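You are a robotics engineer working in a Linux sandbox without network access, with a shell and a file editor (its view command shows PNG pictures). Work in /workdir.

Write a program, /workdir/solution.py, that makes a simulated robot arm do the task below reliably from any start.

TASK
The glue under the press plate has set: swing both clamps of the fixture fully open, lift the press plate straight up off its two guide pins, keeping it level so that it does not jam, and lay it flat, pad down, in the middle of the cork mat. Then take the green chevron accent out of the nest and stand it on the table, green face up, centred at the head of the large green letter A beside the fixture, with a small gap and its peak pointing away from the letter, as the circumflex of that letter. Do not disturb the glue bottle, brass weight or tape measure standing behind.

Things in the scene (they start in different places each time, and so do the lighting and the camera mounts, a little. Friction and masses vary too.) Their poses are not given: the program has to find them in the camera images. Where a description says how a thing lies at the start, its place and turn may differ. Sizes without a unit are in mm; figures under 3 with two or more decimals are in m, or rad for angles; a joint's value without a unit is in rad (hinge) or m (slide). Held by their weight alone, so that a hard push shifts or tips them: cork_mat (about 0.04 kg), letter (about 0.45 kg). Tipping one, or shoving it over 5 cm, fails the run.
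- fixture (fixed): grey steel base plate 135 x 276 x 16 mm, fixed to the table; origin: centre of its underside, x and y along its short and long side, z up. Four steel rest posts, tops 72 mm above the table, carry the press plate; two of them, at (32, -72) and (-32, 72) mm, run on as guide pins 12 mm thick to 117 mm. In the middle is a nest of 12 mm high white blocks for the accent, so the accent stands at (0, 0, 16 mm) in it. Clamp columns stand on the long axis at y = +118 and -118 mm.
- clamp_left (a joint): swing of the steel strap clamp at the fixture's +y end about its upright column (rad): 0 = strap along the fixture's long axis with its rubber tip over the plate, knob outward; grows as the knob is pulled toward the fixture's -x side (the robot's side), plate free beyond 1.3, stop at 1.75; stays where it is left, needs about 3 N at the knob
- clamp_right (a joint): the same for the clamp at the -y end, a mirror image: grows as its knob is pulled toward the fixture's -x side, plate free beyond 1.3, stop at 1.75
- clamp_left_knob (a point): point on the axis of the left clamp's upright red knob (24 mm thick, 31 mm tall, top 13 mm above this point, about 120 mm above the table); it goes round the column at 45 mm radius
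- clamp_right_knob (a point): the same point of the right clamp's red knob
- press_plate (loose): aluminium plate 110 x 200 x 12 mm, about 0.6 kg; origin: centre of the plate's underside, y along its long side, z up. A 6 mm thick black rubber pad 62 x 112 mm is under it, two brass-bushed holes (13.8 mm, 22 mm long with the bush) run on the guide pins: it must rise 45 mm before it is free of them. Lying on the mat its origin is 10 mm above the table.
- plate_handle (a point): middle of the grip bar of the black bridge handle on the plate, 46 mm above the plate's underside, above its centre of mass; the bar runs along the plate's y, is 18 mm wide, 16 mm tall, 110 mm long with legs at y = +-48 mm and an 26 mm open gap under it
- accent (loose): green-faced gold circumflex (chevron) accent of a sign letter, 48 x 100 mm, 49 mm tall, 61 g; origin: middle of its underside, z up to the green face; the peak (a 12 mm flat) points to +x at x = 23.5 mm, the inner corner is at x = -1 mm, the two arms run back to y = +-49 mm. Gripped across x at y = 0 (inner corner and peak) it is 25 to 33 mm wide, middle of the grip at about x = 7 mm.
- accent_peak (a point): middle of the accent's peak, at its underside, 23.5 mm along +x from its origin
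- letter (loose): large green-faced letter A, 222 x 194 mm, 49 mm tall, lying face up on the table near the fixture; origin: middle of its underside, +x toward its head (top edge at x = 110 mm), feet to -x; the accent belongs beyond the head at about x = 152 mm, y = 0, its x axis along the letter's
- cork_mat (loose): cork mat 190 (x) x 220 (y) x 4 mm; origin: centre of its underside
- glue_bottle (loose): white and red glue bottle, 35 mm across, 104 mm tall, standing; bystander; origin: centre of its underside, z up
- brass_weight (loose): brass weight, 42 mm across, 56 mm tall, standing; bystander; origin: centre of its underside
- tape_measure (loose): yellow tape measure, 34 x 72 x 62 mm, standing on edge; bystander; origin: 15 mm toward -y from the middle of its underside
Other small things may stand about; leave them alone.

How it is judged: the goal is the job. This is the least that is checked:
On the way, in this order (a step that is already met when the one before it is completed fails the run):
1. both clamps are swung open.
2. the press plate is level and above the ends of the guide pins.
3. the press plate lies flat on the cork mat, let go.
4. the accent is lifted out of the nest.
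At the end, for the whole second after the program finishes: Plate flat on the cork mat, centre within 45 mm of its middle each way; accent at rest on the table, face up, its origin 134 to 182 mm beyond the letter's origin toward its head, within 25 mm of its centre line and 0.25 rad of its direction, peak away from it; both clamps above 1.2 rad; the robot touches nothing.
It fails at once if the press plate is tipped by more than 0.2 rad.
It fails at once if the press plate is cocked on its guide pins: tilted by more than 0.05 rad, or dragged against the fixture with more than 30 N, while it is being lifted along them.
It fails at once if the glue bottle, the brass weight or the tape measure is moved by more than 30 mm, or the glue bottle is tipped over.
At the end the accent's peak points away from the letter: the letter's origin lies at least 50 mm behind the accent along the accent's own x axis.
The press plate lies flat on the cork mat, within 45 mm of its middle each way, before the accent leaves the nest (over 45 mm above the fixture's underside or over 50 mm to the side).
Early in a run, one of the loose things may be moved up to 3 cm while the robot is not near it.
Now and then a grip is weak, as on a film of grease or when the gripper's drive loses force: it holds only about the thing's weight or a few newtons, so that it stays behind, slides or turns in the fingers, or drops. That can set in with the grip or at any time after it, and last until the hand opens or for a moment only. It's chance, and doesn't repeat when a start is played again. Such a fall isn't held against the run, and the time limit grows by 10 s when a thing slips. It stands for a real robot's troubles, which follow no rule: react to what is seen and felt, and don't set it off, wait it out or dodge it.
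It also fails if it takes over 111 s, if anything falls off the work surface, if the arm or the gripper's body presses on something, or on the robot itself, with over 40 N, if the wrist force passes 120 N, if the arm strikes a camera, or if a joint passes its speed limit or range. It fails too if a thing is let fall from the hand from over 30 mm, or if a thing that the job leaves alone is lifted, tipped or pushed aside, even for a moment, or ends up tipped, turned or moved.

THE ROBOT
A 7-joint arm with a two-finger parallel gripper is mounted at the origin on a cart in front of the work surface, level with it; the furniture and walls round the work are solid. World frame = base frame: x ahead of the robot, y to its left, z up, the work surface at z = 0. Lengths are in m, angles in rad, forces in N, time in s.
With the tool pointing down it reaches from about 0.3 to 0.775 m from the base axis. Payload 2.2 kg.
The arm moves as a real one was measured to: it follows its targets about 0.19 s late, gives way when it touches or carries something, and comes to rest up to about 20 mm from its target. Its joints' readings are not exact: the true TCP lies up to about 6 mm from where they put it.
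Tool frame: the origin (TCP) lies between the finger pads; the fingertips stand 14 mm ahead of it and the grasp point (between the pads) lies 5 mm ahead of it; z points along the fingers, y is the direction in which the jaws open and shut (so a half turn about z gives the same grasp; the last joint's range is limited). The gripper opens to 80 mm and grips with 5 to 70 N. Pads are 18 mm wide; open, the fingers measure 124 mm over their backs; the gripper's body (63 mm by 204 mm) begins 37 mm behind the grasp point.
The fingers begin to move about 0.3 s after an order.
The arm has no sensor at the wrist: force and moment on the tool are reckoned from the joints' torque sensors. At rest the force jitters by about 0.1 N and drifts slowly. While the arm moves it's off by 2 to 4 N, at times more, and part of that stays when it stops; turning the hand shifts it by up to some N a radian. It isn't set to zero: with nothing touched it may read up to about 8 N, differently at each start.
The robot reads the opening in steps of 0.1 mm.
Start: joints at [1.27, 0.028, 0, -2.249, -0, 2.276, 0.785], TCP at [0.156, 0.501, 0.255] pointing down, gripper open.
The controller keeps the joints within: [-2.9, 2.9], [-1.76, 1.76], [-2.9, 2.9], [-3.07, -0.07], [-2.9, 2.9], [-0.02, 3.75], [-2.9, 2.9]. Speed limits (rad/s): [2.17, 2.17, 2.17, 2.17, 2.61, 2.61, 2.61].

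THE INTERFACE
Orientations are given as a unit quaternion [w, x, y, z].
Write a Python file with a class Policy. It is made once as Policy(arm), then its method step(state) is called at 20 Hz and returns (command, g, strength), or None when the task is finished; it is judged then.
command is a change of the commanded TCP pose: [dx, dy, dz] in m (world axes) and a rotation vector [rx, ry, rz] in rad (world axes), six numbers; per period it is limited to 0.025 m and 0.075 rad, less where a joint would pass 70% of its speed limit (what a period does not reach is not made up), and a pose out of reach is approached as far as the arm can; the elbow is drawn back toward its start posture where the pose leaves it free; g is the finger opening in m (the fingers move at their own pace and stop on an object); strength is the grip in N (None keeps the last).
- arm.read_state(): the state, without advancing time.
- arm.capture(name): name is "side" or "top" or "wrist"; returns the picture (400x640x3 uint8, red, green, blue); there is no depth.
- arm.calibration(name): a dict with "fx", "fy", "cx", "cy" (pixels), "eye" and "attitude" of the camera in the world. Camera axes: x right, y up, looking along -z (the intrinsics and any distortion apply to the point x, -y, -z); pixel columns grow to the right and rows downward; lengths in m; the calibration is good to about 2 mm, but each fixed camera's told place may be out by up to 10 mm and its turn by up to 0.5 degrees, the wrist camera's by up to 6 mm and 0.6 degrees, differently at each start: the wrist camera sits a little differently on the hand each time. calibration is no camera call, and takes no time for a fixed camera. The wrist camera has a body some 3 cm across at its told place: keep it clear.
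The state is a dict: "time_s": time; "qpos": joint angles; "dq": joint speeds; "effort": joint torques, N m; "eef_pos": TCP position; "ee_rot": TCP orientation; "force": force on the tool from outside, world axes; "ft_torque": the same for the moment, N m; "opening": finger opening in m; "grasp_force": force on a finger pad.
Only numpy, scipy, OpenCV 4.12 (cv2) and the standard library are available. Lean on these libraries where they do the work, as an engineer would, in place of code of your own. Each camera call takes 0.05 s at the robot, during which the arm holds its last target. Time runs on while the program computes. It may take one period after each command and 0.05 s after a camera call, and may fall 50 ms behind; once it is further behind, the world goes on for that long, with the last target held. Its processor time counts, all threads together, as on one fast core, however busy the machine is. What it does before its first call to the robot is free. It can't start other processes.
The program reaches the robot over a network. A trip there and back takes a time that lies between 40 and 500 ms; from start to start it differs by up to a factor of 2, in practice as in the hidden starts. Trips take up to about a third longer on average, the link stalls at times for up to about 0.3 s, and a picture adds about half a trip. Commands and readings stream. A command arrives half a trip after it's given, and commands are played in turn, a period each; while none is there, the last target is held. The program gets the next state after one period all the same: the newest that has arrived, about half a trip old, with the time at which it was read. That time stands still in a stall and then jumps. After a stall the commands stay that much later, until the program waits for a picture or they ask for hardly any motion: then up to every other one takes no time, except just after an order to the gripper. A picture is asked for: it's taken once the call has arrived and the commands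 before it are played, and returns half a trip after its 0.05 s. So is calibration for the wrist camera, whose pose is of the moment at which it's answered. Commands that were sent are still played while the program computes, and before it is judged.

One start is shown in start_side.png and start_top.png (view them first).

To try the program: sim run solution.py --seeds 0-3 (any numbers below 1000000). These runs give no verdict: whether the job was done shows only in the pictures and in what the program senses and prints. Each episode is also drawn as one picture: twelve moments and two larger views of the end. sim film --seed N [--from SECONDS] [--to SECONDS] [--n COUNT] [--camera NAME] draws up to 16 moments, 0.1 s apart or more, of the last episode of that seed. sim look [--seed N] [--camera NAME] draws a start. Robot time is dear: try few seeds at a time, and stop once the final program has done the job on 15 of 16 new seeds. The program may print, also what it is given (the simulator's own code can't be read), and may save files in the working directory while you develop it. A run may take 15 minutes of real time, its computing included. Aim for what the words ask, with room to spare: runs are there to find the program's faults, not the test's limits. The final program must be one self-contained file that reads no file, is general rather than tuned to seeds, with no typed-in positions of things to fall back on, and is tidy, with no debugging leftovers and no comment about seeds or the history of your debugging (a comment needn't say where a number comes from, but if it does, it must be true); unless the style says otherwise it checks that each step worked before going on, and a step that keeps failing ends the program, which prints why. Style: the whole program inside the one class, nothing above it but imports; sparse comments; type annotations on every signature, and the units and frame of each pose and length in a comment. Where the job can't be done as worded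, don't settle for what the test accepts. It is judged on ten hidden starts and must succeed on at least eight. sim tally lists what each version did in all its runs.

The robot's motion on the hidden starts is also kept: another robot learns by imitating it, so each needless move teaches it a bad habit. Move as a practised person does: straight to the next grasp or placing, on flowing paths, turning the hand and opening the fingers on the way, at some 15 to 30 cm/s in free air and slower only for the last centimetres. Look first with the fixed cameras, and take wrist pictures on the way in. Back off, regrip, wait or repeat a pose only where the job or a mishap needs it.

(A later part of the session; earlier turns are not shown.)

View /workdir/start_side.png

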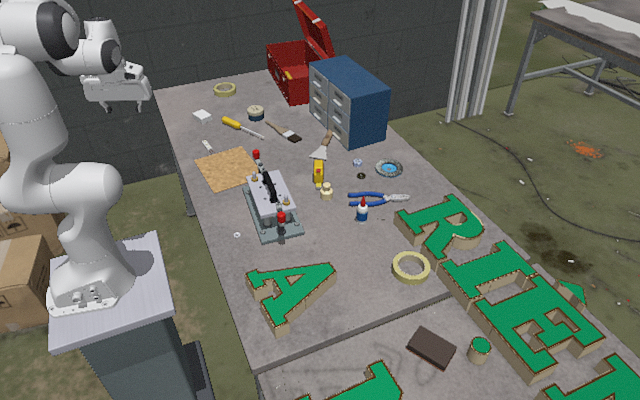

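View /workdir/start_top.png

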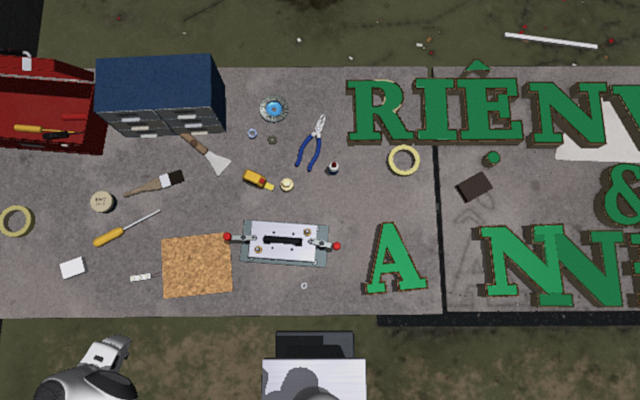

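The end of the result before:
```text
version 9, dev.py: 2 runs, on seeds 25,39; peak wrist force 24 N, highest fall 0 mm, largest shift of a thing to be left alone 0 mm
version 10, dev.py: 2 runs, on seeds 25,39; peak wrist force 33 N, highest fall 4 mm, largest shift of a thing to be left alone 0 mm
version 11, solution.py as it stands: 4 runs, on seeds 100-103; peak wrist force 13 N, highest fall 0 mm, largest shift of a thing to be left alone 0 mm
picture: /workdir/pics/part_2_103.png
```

```bash
cd /workdir && sim run solution.py --seeds 104-107 2>&1 | grep -v drawn; cat > ends.py <<'EOF'
import cv2,glob,sys,os,numpy as np
R=[]
for s in sys.argv[1:]:
    f=max(glob.glob(f'pics/film_*_{s}.png'),key=os.path.getmtime);im=cv2.imread(f)[675:].copy();cv2.putText(im,s,(20,60),0,1,(255,255,255),2);R.append(cv2.resize(im,None,fx=.8,fy=.8,interpolation=cv2.INTER_AREA))
if len(R)%2:R.append(R[0]*0)
cv2.imwrite('m.png',np.vstack([np.hstack(R[i:i+2]) for i in range(0,len(R),2)]))
EOF
python3 ends.py 101 102 104 105 106 107
```

View /workdir/m.png

```text
seed 104: ran (33.12 s)
  peaks (forces smoothed over 0.04 s; joint_speed as a share of its limit): {'wrist_N': 9.95, 'joint_speed': 0.48}
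  printed:
    Done: the accent stands at x = 0.153 m, y = -0.001 m, 0.02 rad on the letter's axes
seed 105: ran (34.77 s)
  peaks (forces smoothed over 0.04 s; joint_speed as a share of its limit): {'wrist_N': 7.87, 'joint_speed': 0.49}
  printed:
    Done: the accent stands at x = 0.152 m, y = 0.003 m, 0.06 rad on the letter's axes
seed 106: ran (38.8 s)
  peaks (forces smoothed over 0.04 s; joint_speed as a share of its limit): {'wrist_N': 8.69, 'joint_speed': 0.48}
  printed:
    18.6 s, laying the press plate on the mat: it slipped from the fingers
    Done: the accent stands at x = 0.152 m, y = 0.003 m, 0.05 rad on the letter's axes
seed 107: ran (35.15 s)
  peaks (forces smoothed over 0.04 s; joint_speed as a share of its limit): {'wrist_N': 7.58, 'joint_speed': 0.47}
  printed:
    Done: the accent stands at x = 0.155 m, y = 0.004 m, 0.05 rad on the letter's axes
4 run
```

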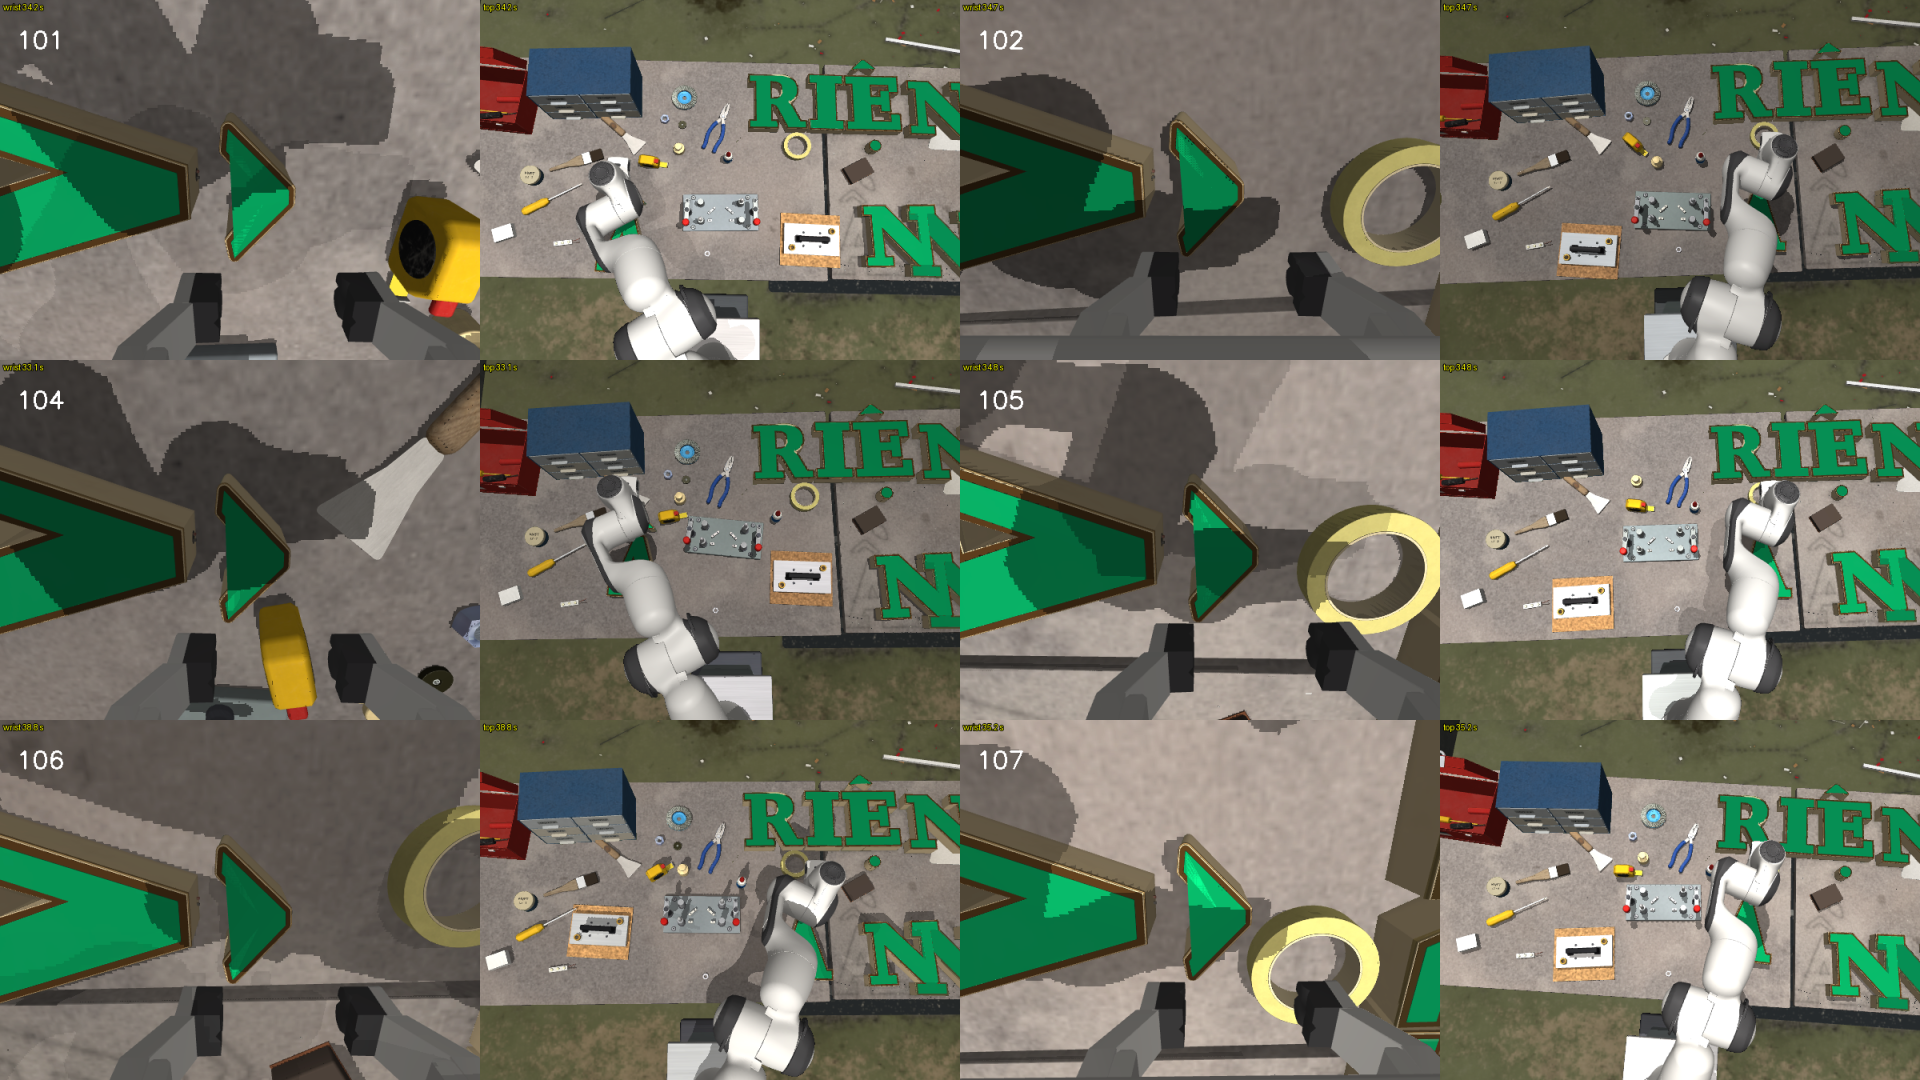

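```bash
cd /workdir && sim film --seed 106 --from 15.5 --to 23 --n 16 --camera wrist; sim tally | tail -1
```

```text
picture: /workdir/pics/part_3_106.png
version 11, solution.py as it stands: 8 runs, on seeds 100-107; peak wrist force 13 N, highest fall 0 mm, largest shift of a thing to be left alone 0 mm
```

View /workdir/pics/part_3_106.png

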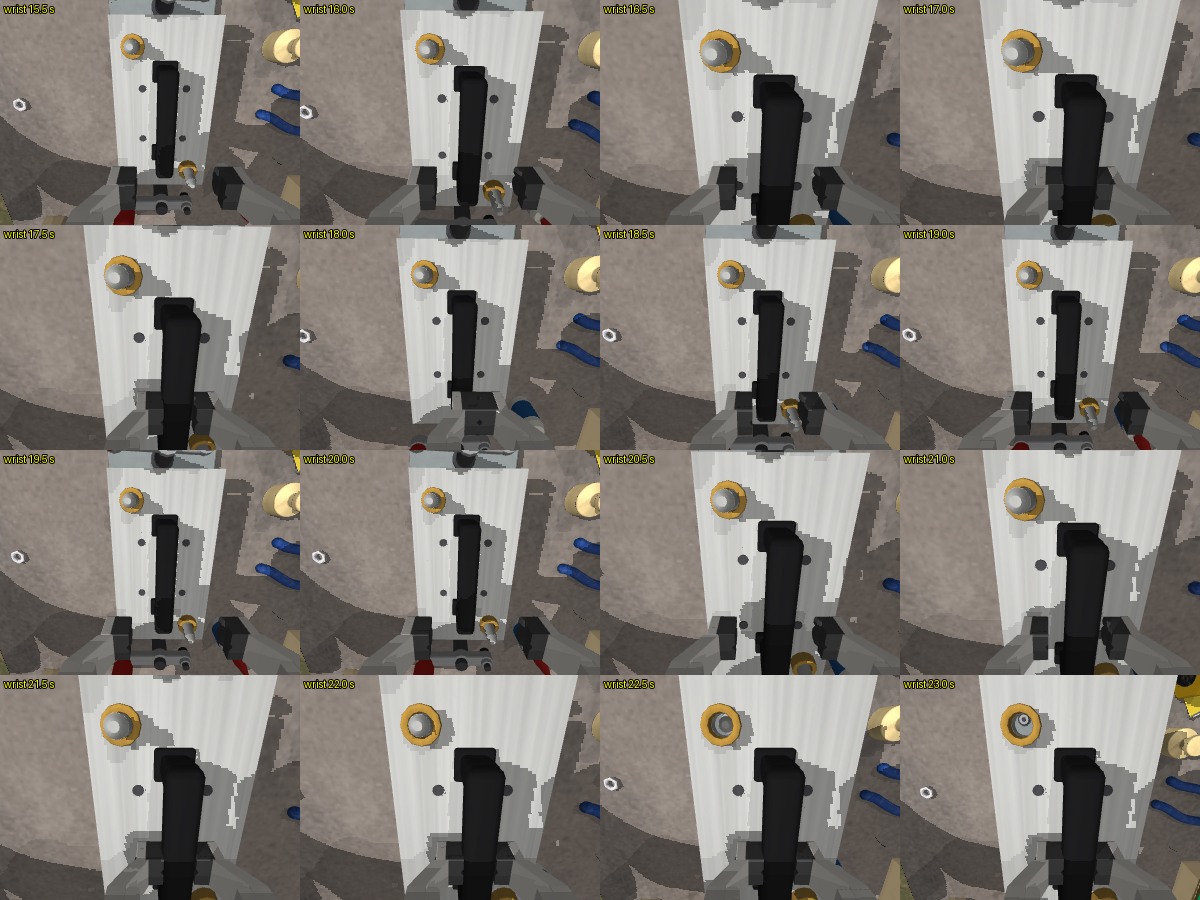

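```bash
cd /workdir && sim run solution.py --seeds 108-111 2>&1 | grep -v drawn; python3 ends.py 108 109 110 111
```

View /workdir/m.png

```text
seed 108: ran (34.18 s)
  peaks (forces smoothed over 0.04 s; joint_speed as a share of its limit): {'wrist_N': 8.63, 'joint_speed': 0.47}
  printed:
    Done: the accent stands at x = 0.147 m, y = 0.002 m, 0.00 rad on the letter's axes
seed 109: ran (36.13 s)
  peaks (forces smoothed over 0.04 s; joint_speed as a share of its limit): {'wrist_N': 24.15, 'joint_speed': 0.48}
  printed:
    Done: the accent stands at x = 0.162 m, y = 0.006 m, 0.02 rad on the letter's axes
seed 110: ran (34.83 s)
  peaks (forces smoothed over 0.04 s; joint_speed as a share of its limit): {'wrist_N': 7.92, 'joint_speed': 0.47}
  printed:
    Done: the accent stands at x = 0.146 m, y = 0.014 m, -0.01 rad on the letter's axes
seed 111: ran (34.96 s)
  peaks (forces smoothed over 0.04 s; joint_speed as a share of its limit): {'wrist_N': 11.42, 'joint_speed': 0.51}
  printed:
    Done: the accent stands at x = 0.155 m, y = -0.000 m, 0.01 rad on the letter's axes
4 run
```

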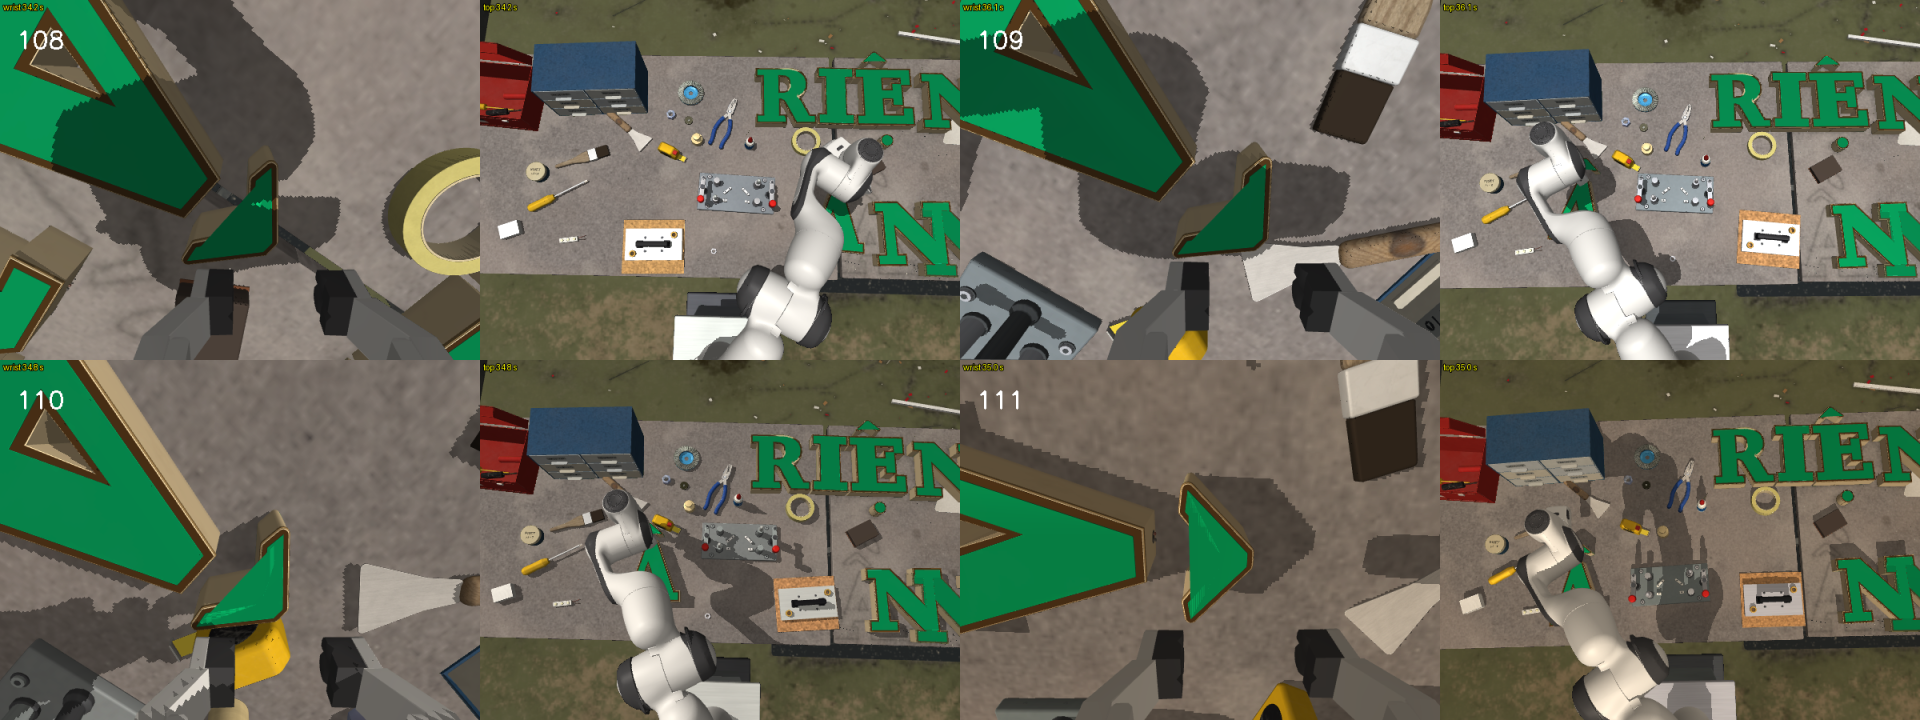

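```bash
cd /workdir && sim run solution.py --seeds 112-115 2>&1 | grep -v drawn; python3 ends.py 112 113 114 115; sim tally | tail -2
```

View /workdir/m.png

```text
seed 112: ran (33.79 s)
  peaks (forces smoothed over 0.04 s; joint_speed as a share of its limit): {'wrist_N': 27.83, 'joint_speed': 0.49}
  printed:
    Done: the accent stands at x = 0.153 m, y = -0.002 m, 0.01 rad on the letter's axes
seed 113: ran (34.04 s)
  peaks (forces smoothed over 0.04 s; joint_speed as a share of its limit): {'wrist_N': 10.67, 'joint_speed': 0.5}
  printed:
    Done: the accent stands at x = 0.149 m, y = -0.001 m, 0.08 rad on the letter's axes
seed 114: ran (43.7 s)
  peaks (forces smoothed over 0.04 s; joint_speed as a share of its limit): {'wrist_N': 8.15, 'joint_speed': 0.48}
  printed:
    19.2 s, laying the press plate on the mat: it slipped from the fingers
    23.6 s, laying the press plate on the mat: it slipped from the fingers
    Done: the accent stands at x = 0.153 m, y = 0.002 m, 0.05 rad on the letter's axes
seed 115: ran (34.24 s)
  peaks (forces smoothed over 0.04 s; joint_speed as a share of its limit): {'wrist_N': 9.76, 'joint_speed': 0.48}
  printed:
    Done: the accent stands at x = 0.154 m, y = 0.002 m, 0.01 rad on the letter's axes
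4 run
version 10, dev.py: 2 runs, on seeds 25,39; peak wrist force 33 N, highest fall 4 mm, largest shift of a thing to be left alone 0 mm
version 11, solution.py as it stands: 16 runs, on seeds 100-115; peak wrist force 28 N, highest fall 0 mm, largest shift of a thing to be left alone 0 mm
```

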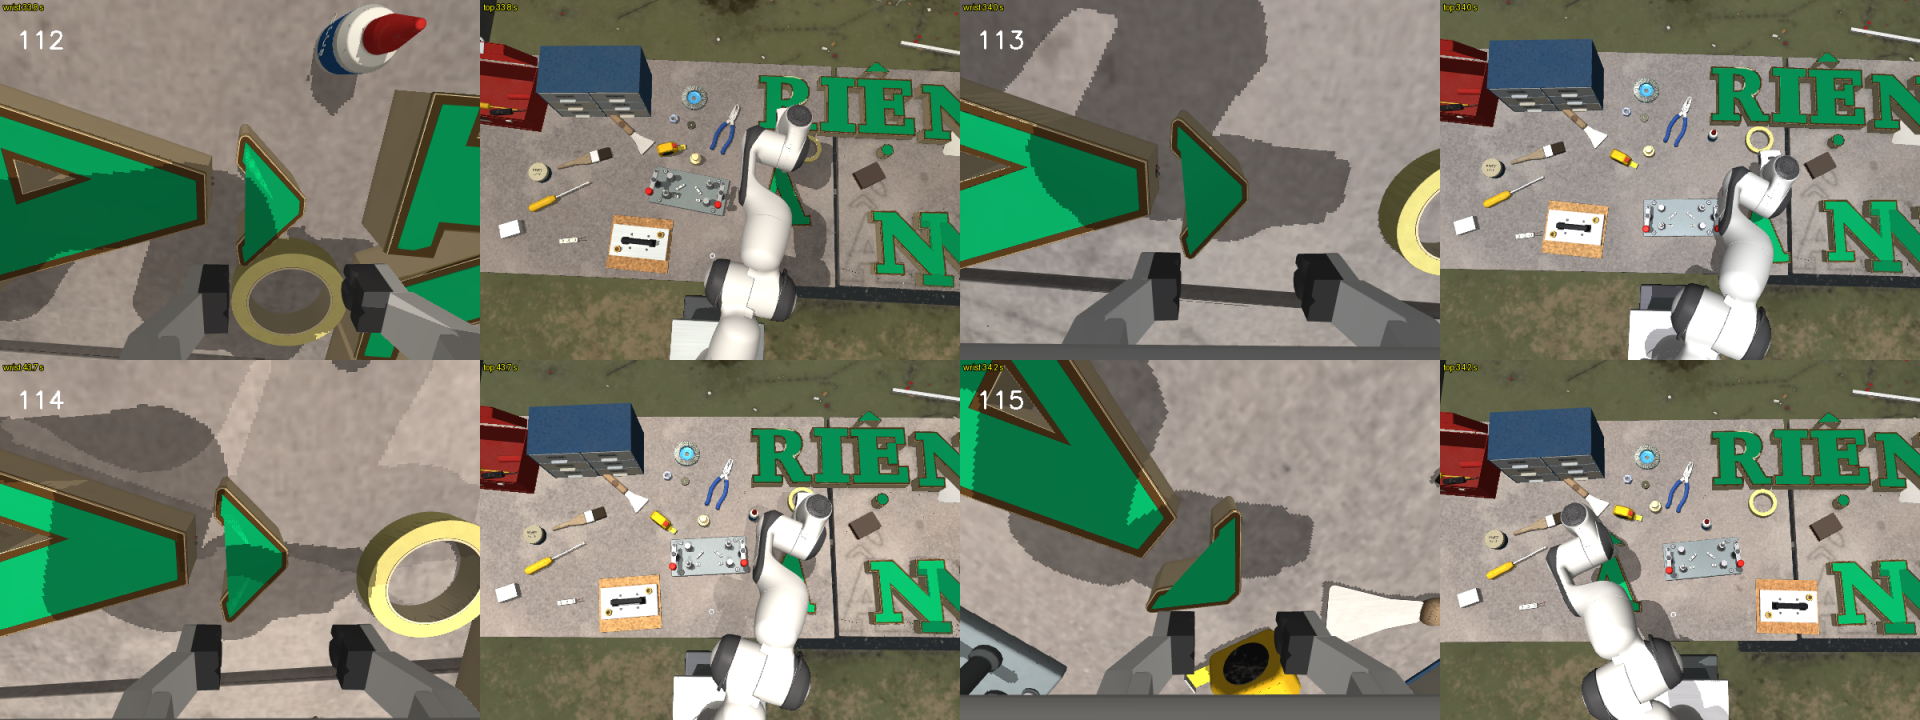

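```bash
cd /workdir && sim film --seed 114 --from 17 --to 28 --n 16 --camera wrist; sim film --seed 112 --from 29.5 --to 33.7 --n 12 --camera wrist; python3 -c "
import cv2,glob,numpy as np
a=[cv2.imread(sorted(glob.glob(f'pics/part_*_{s}.png'))[-1]) for s in (114,112)];cv2.imwrite('m.png',np.vstack(a))"
```

View /workdir/m.png

```text
picture: /workdir/pics/part_4_114.png
picture: /workdir/pics/part_5_112.png
```

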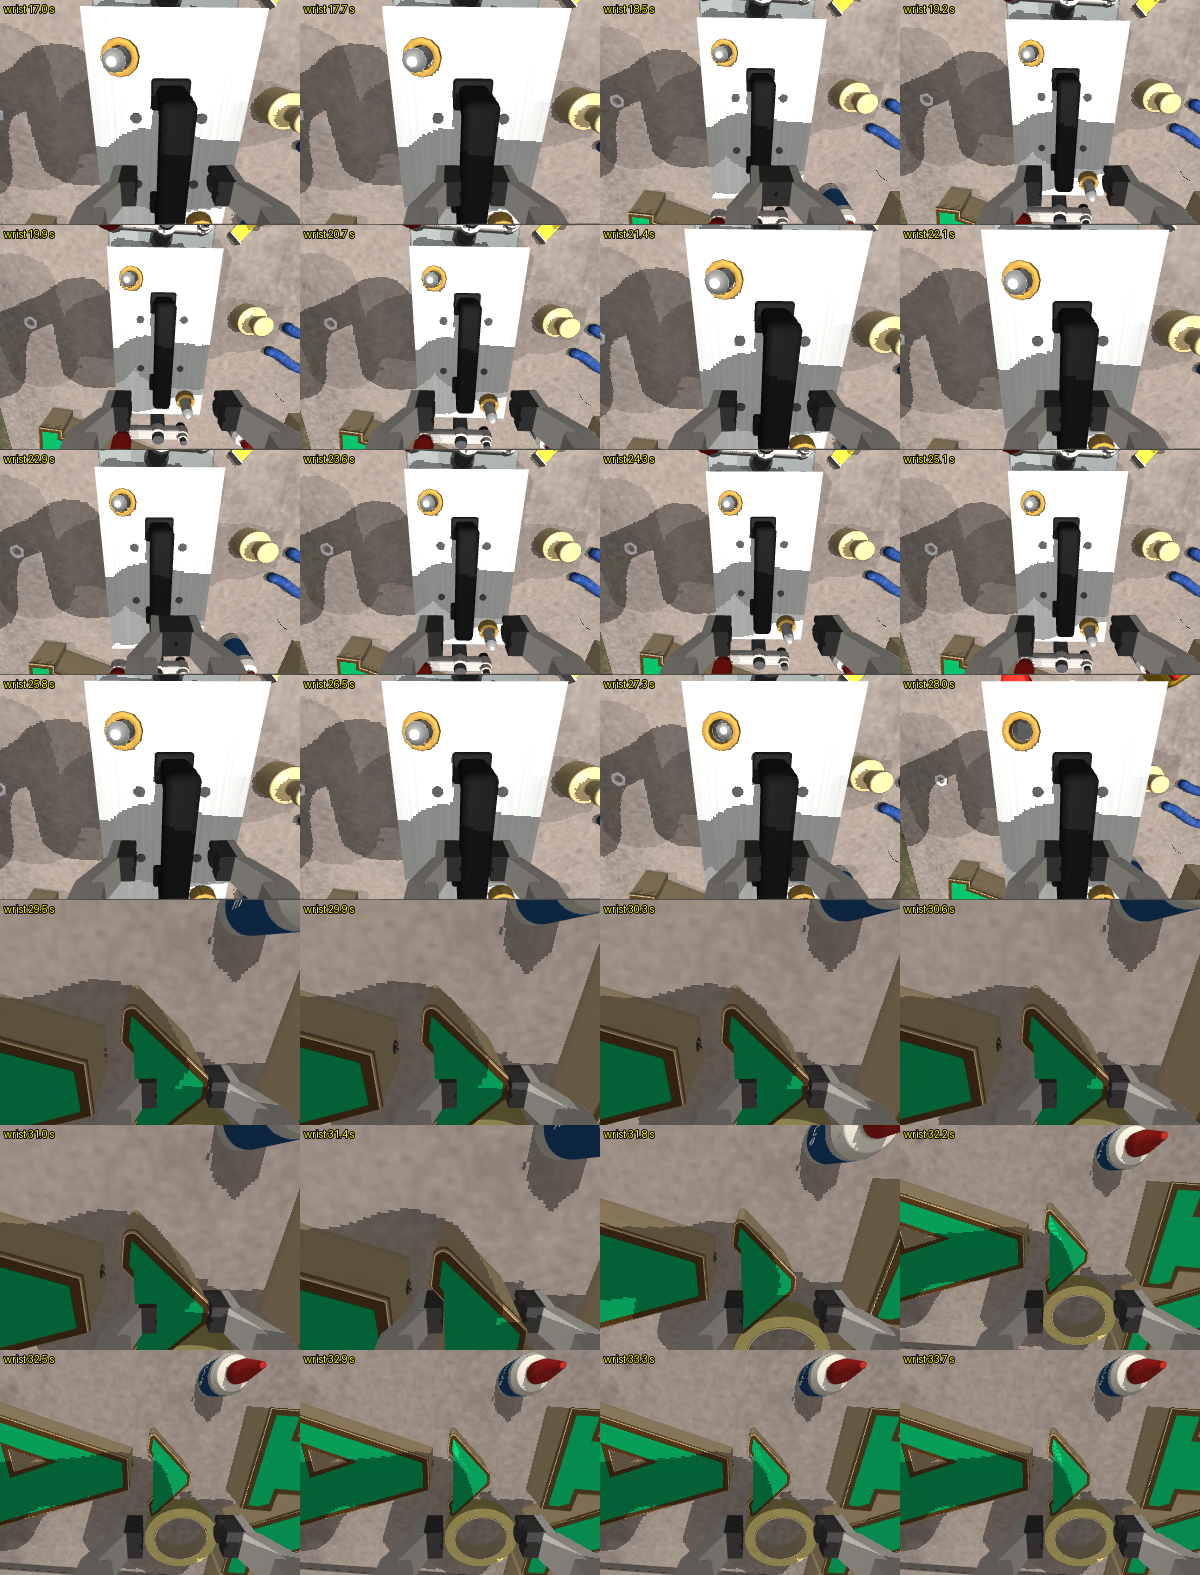

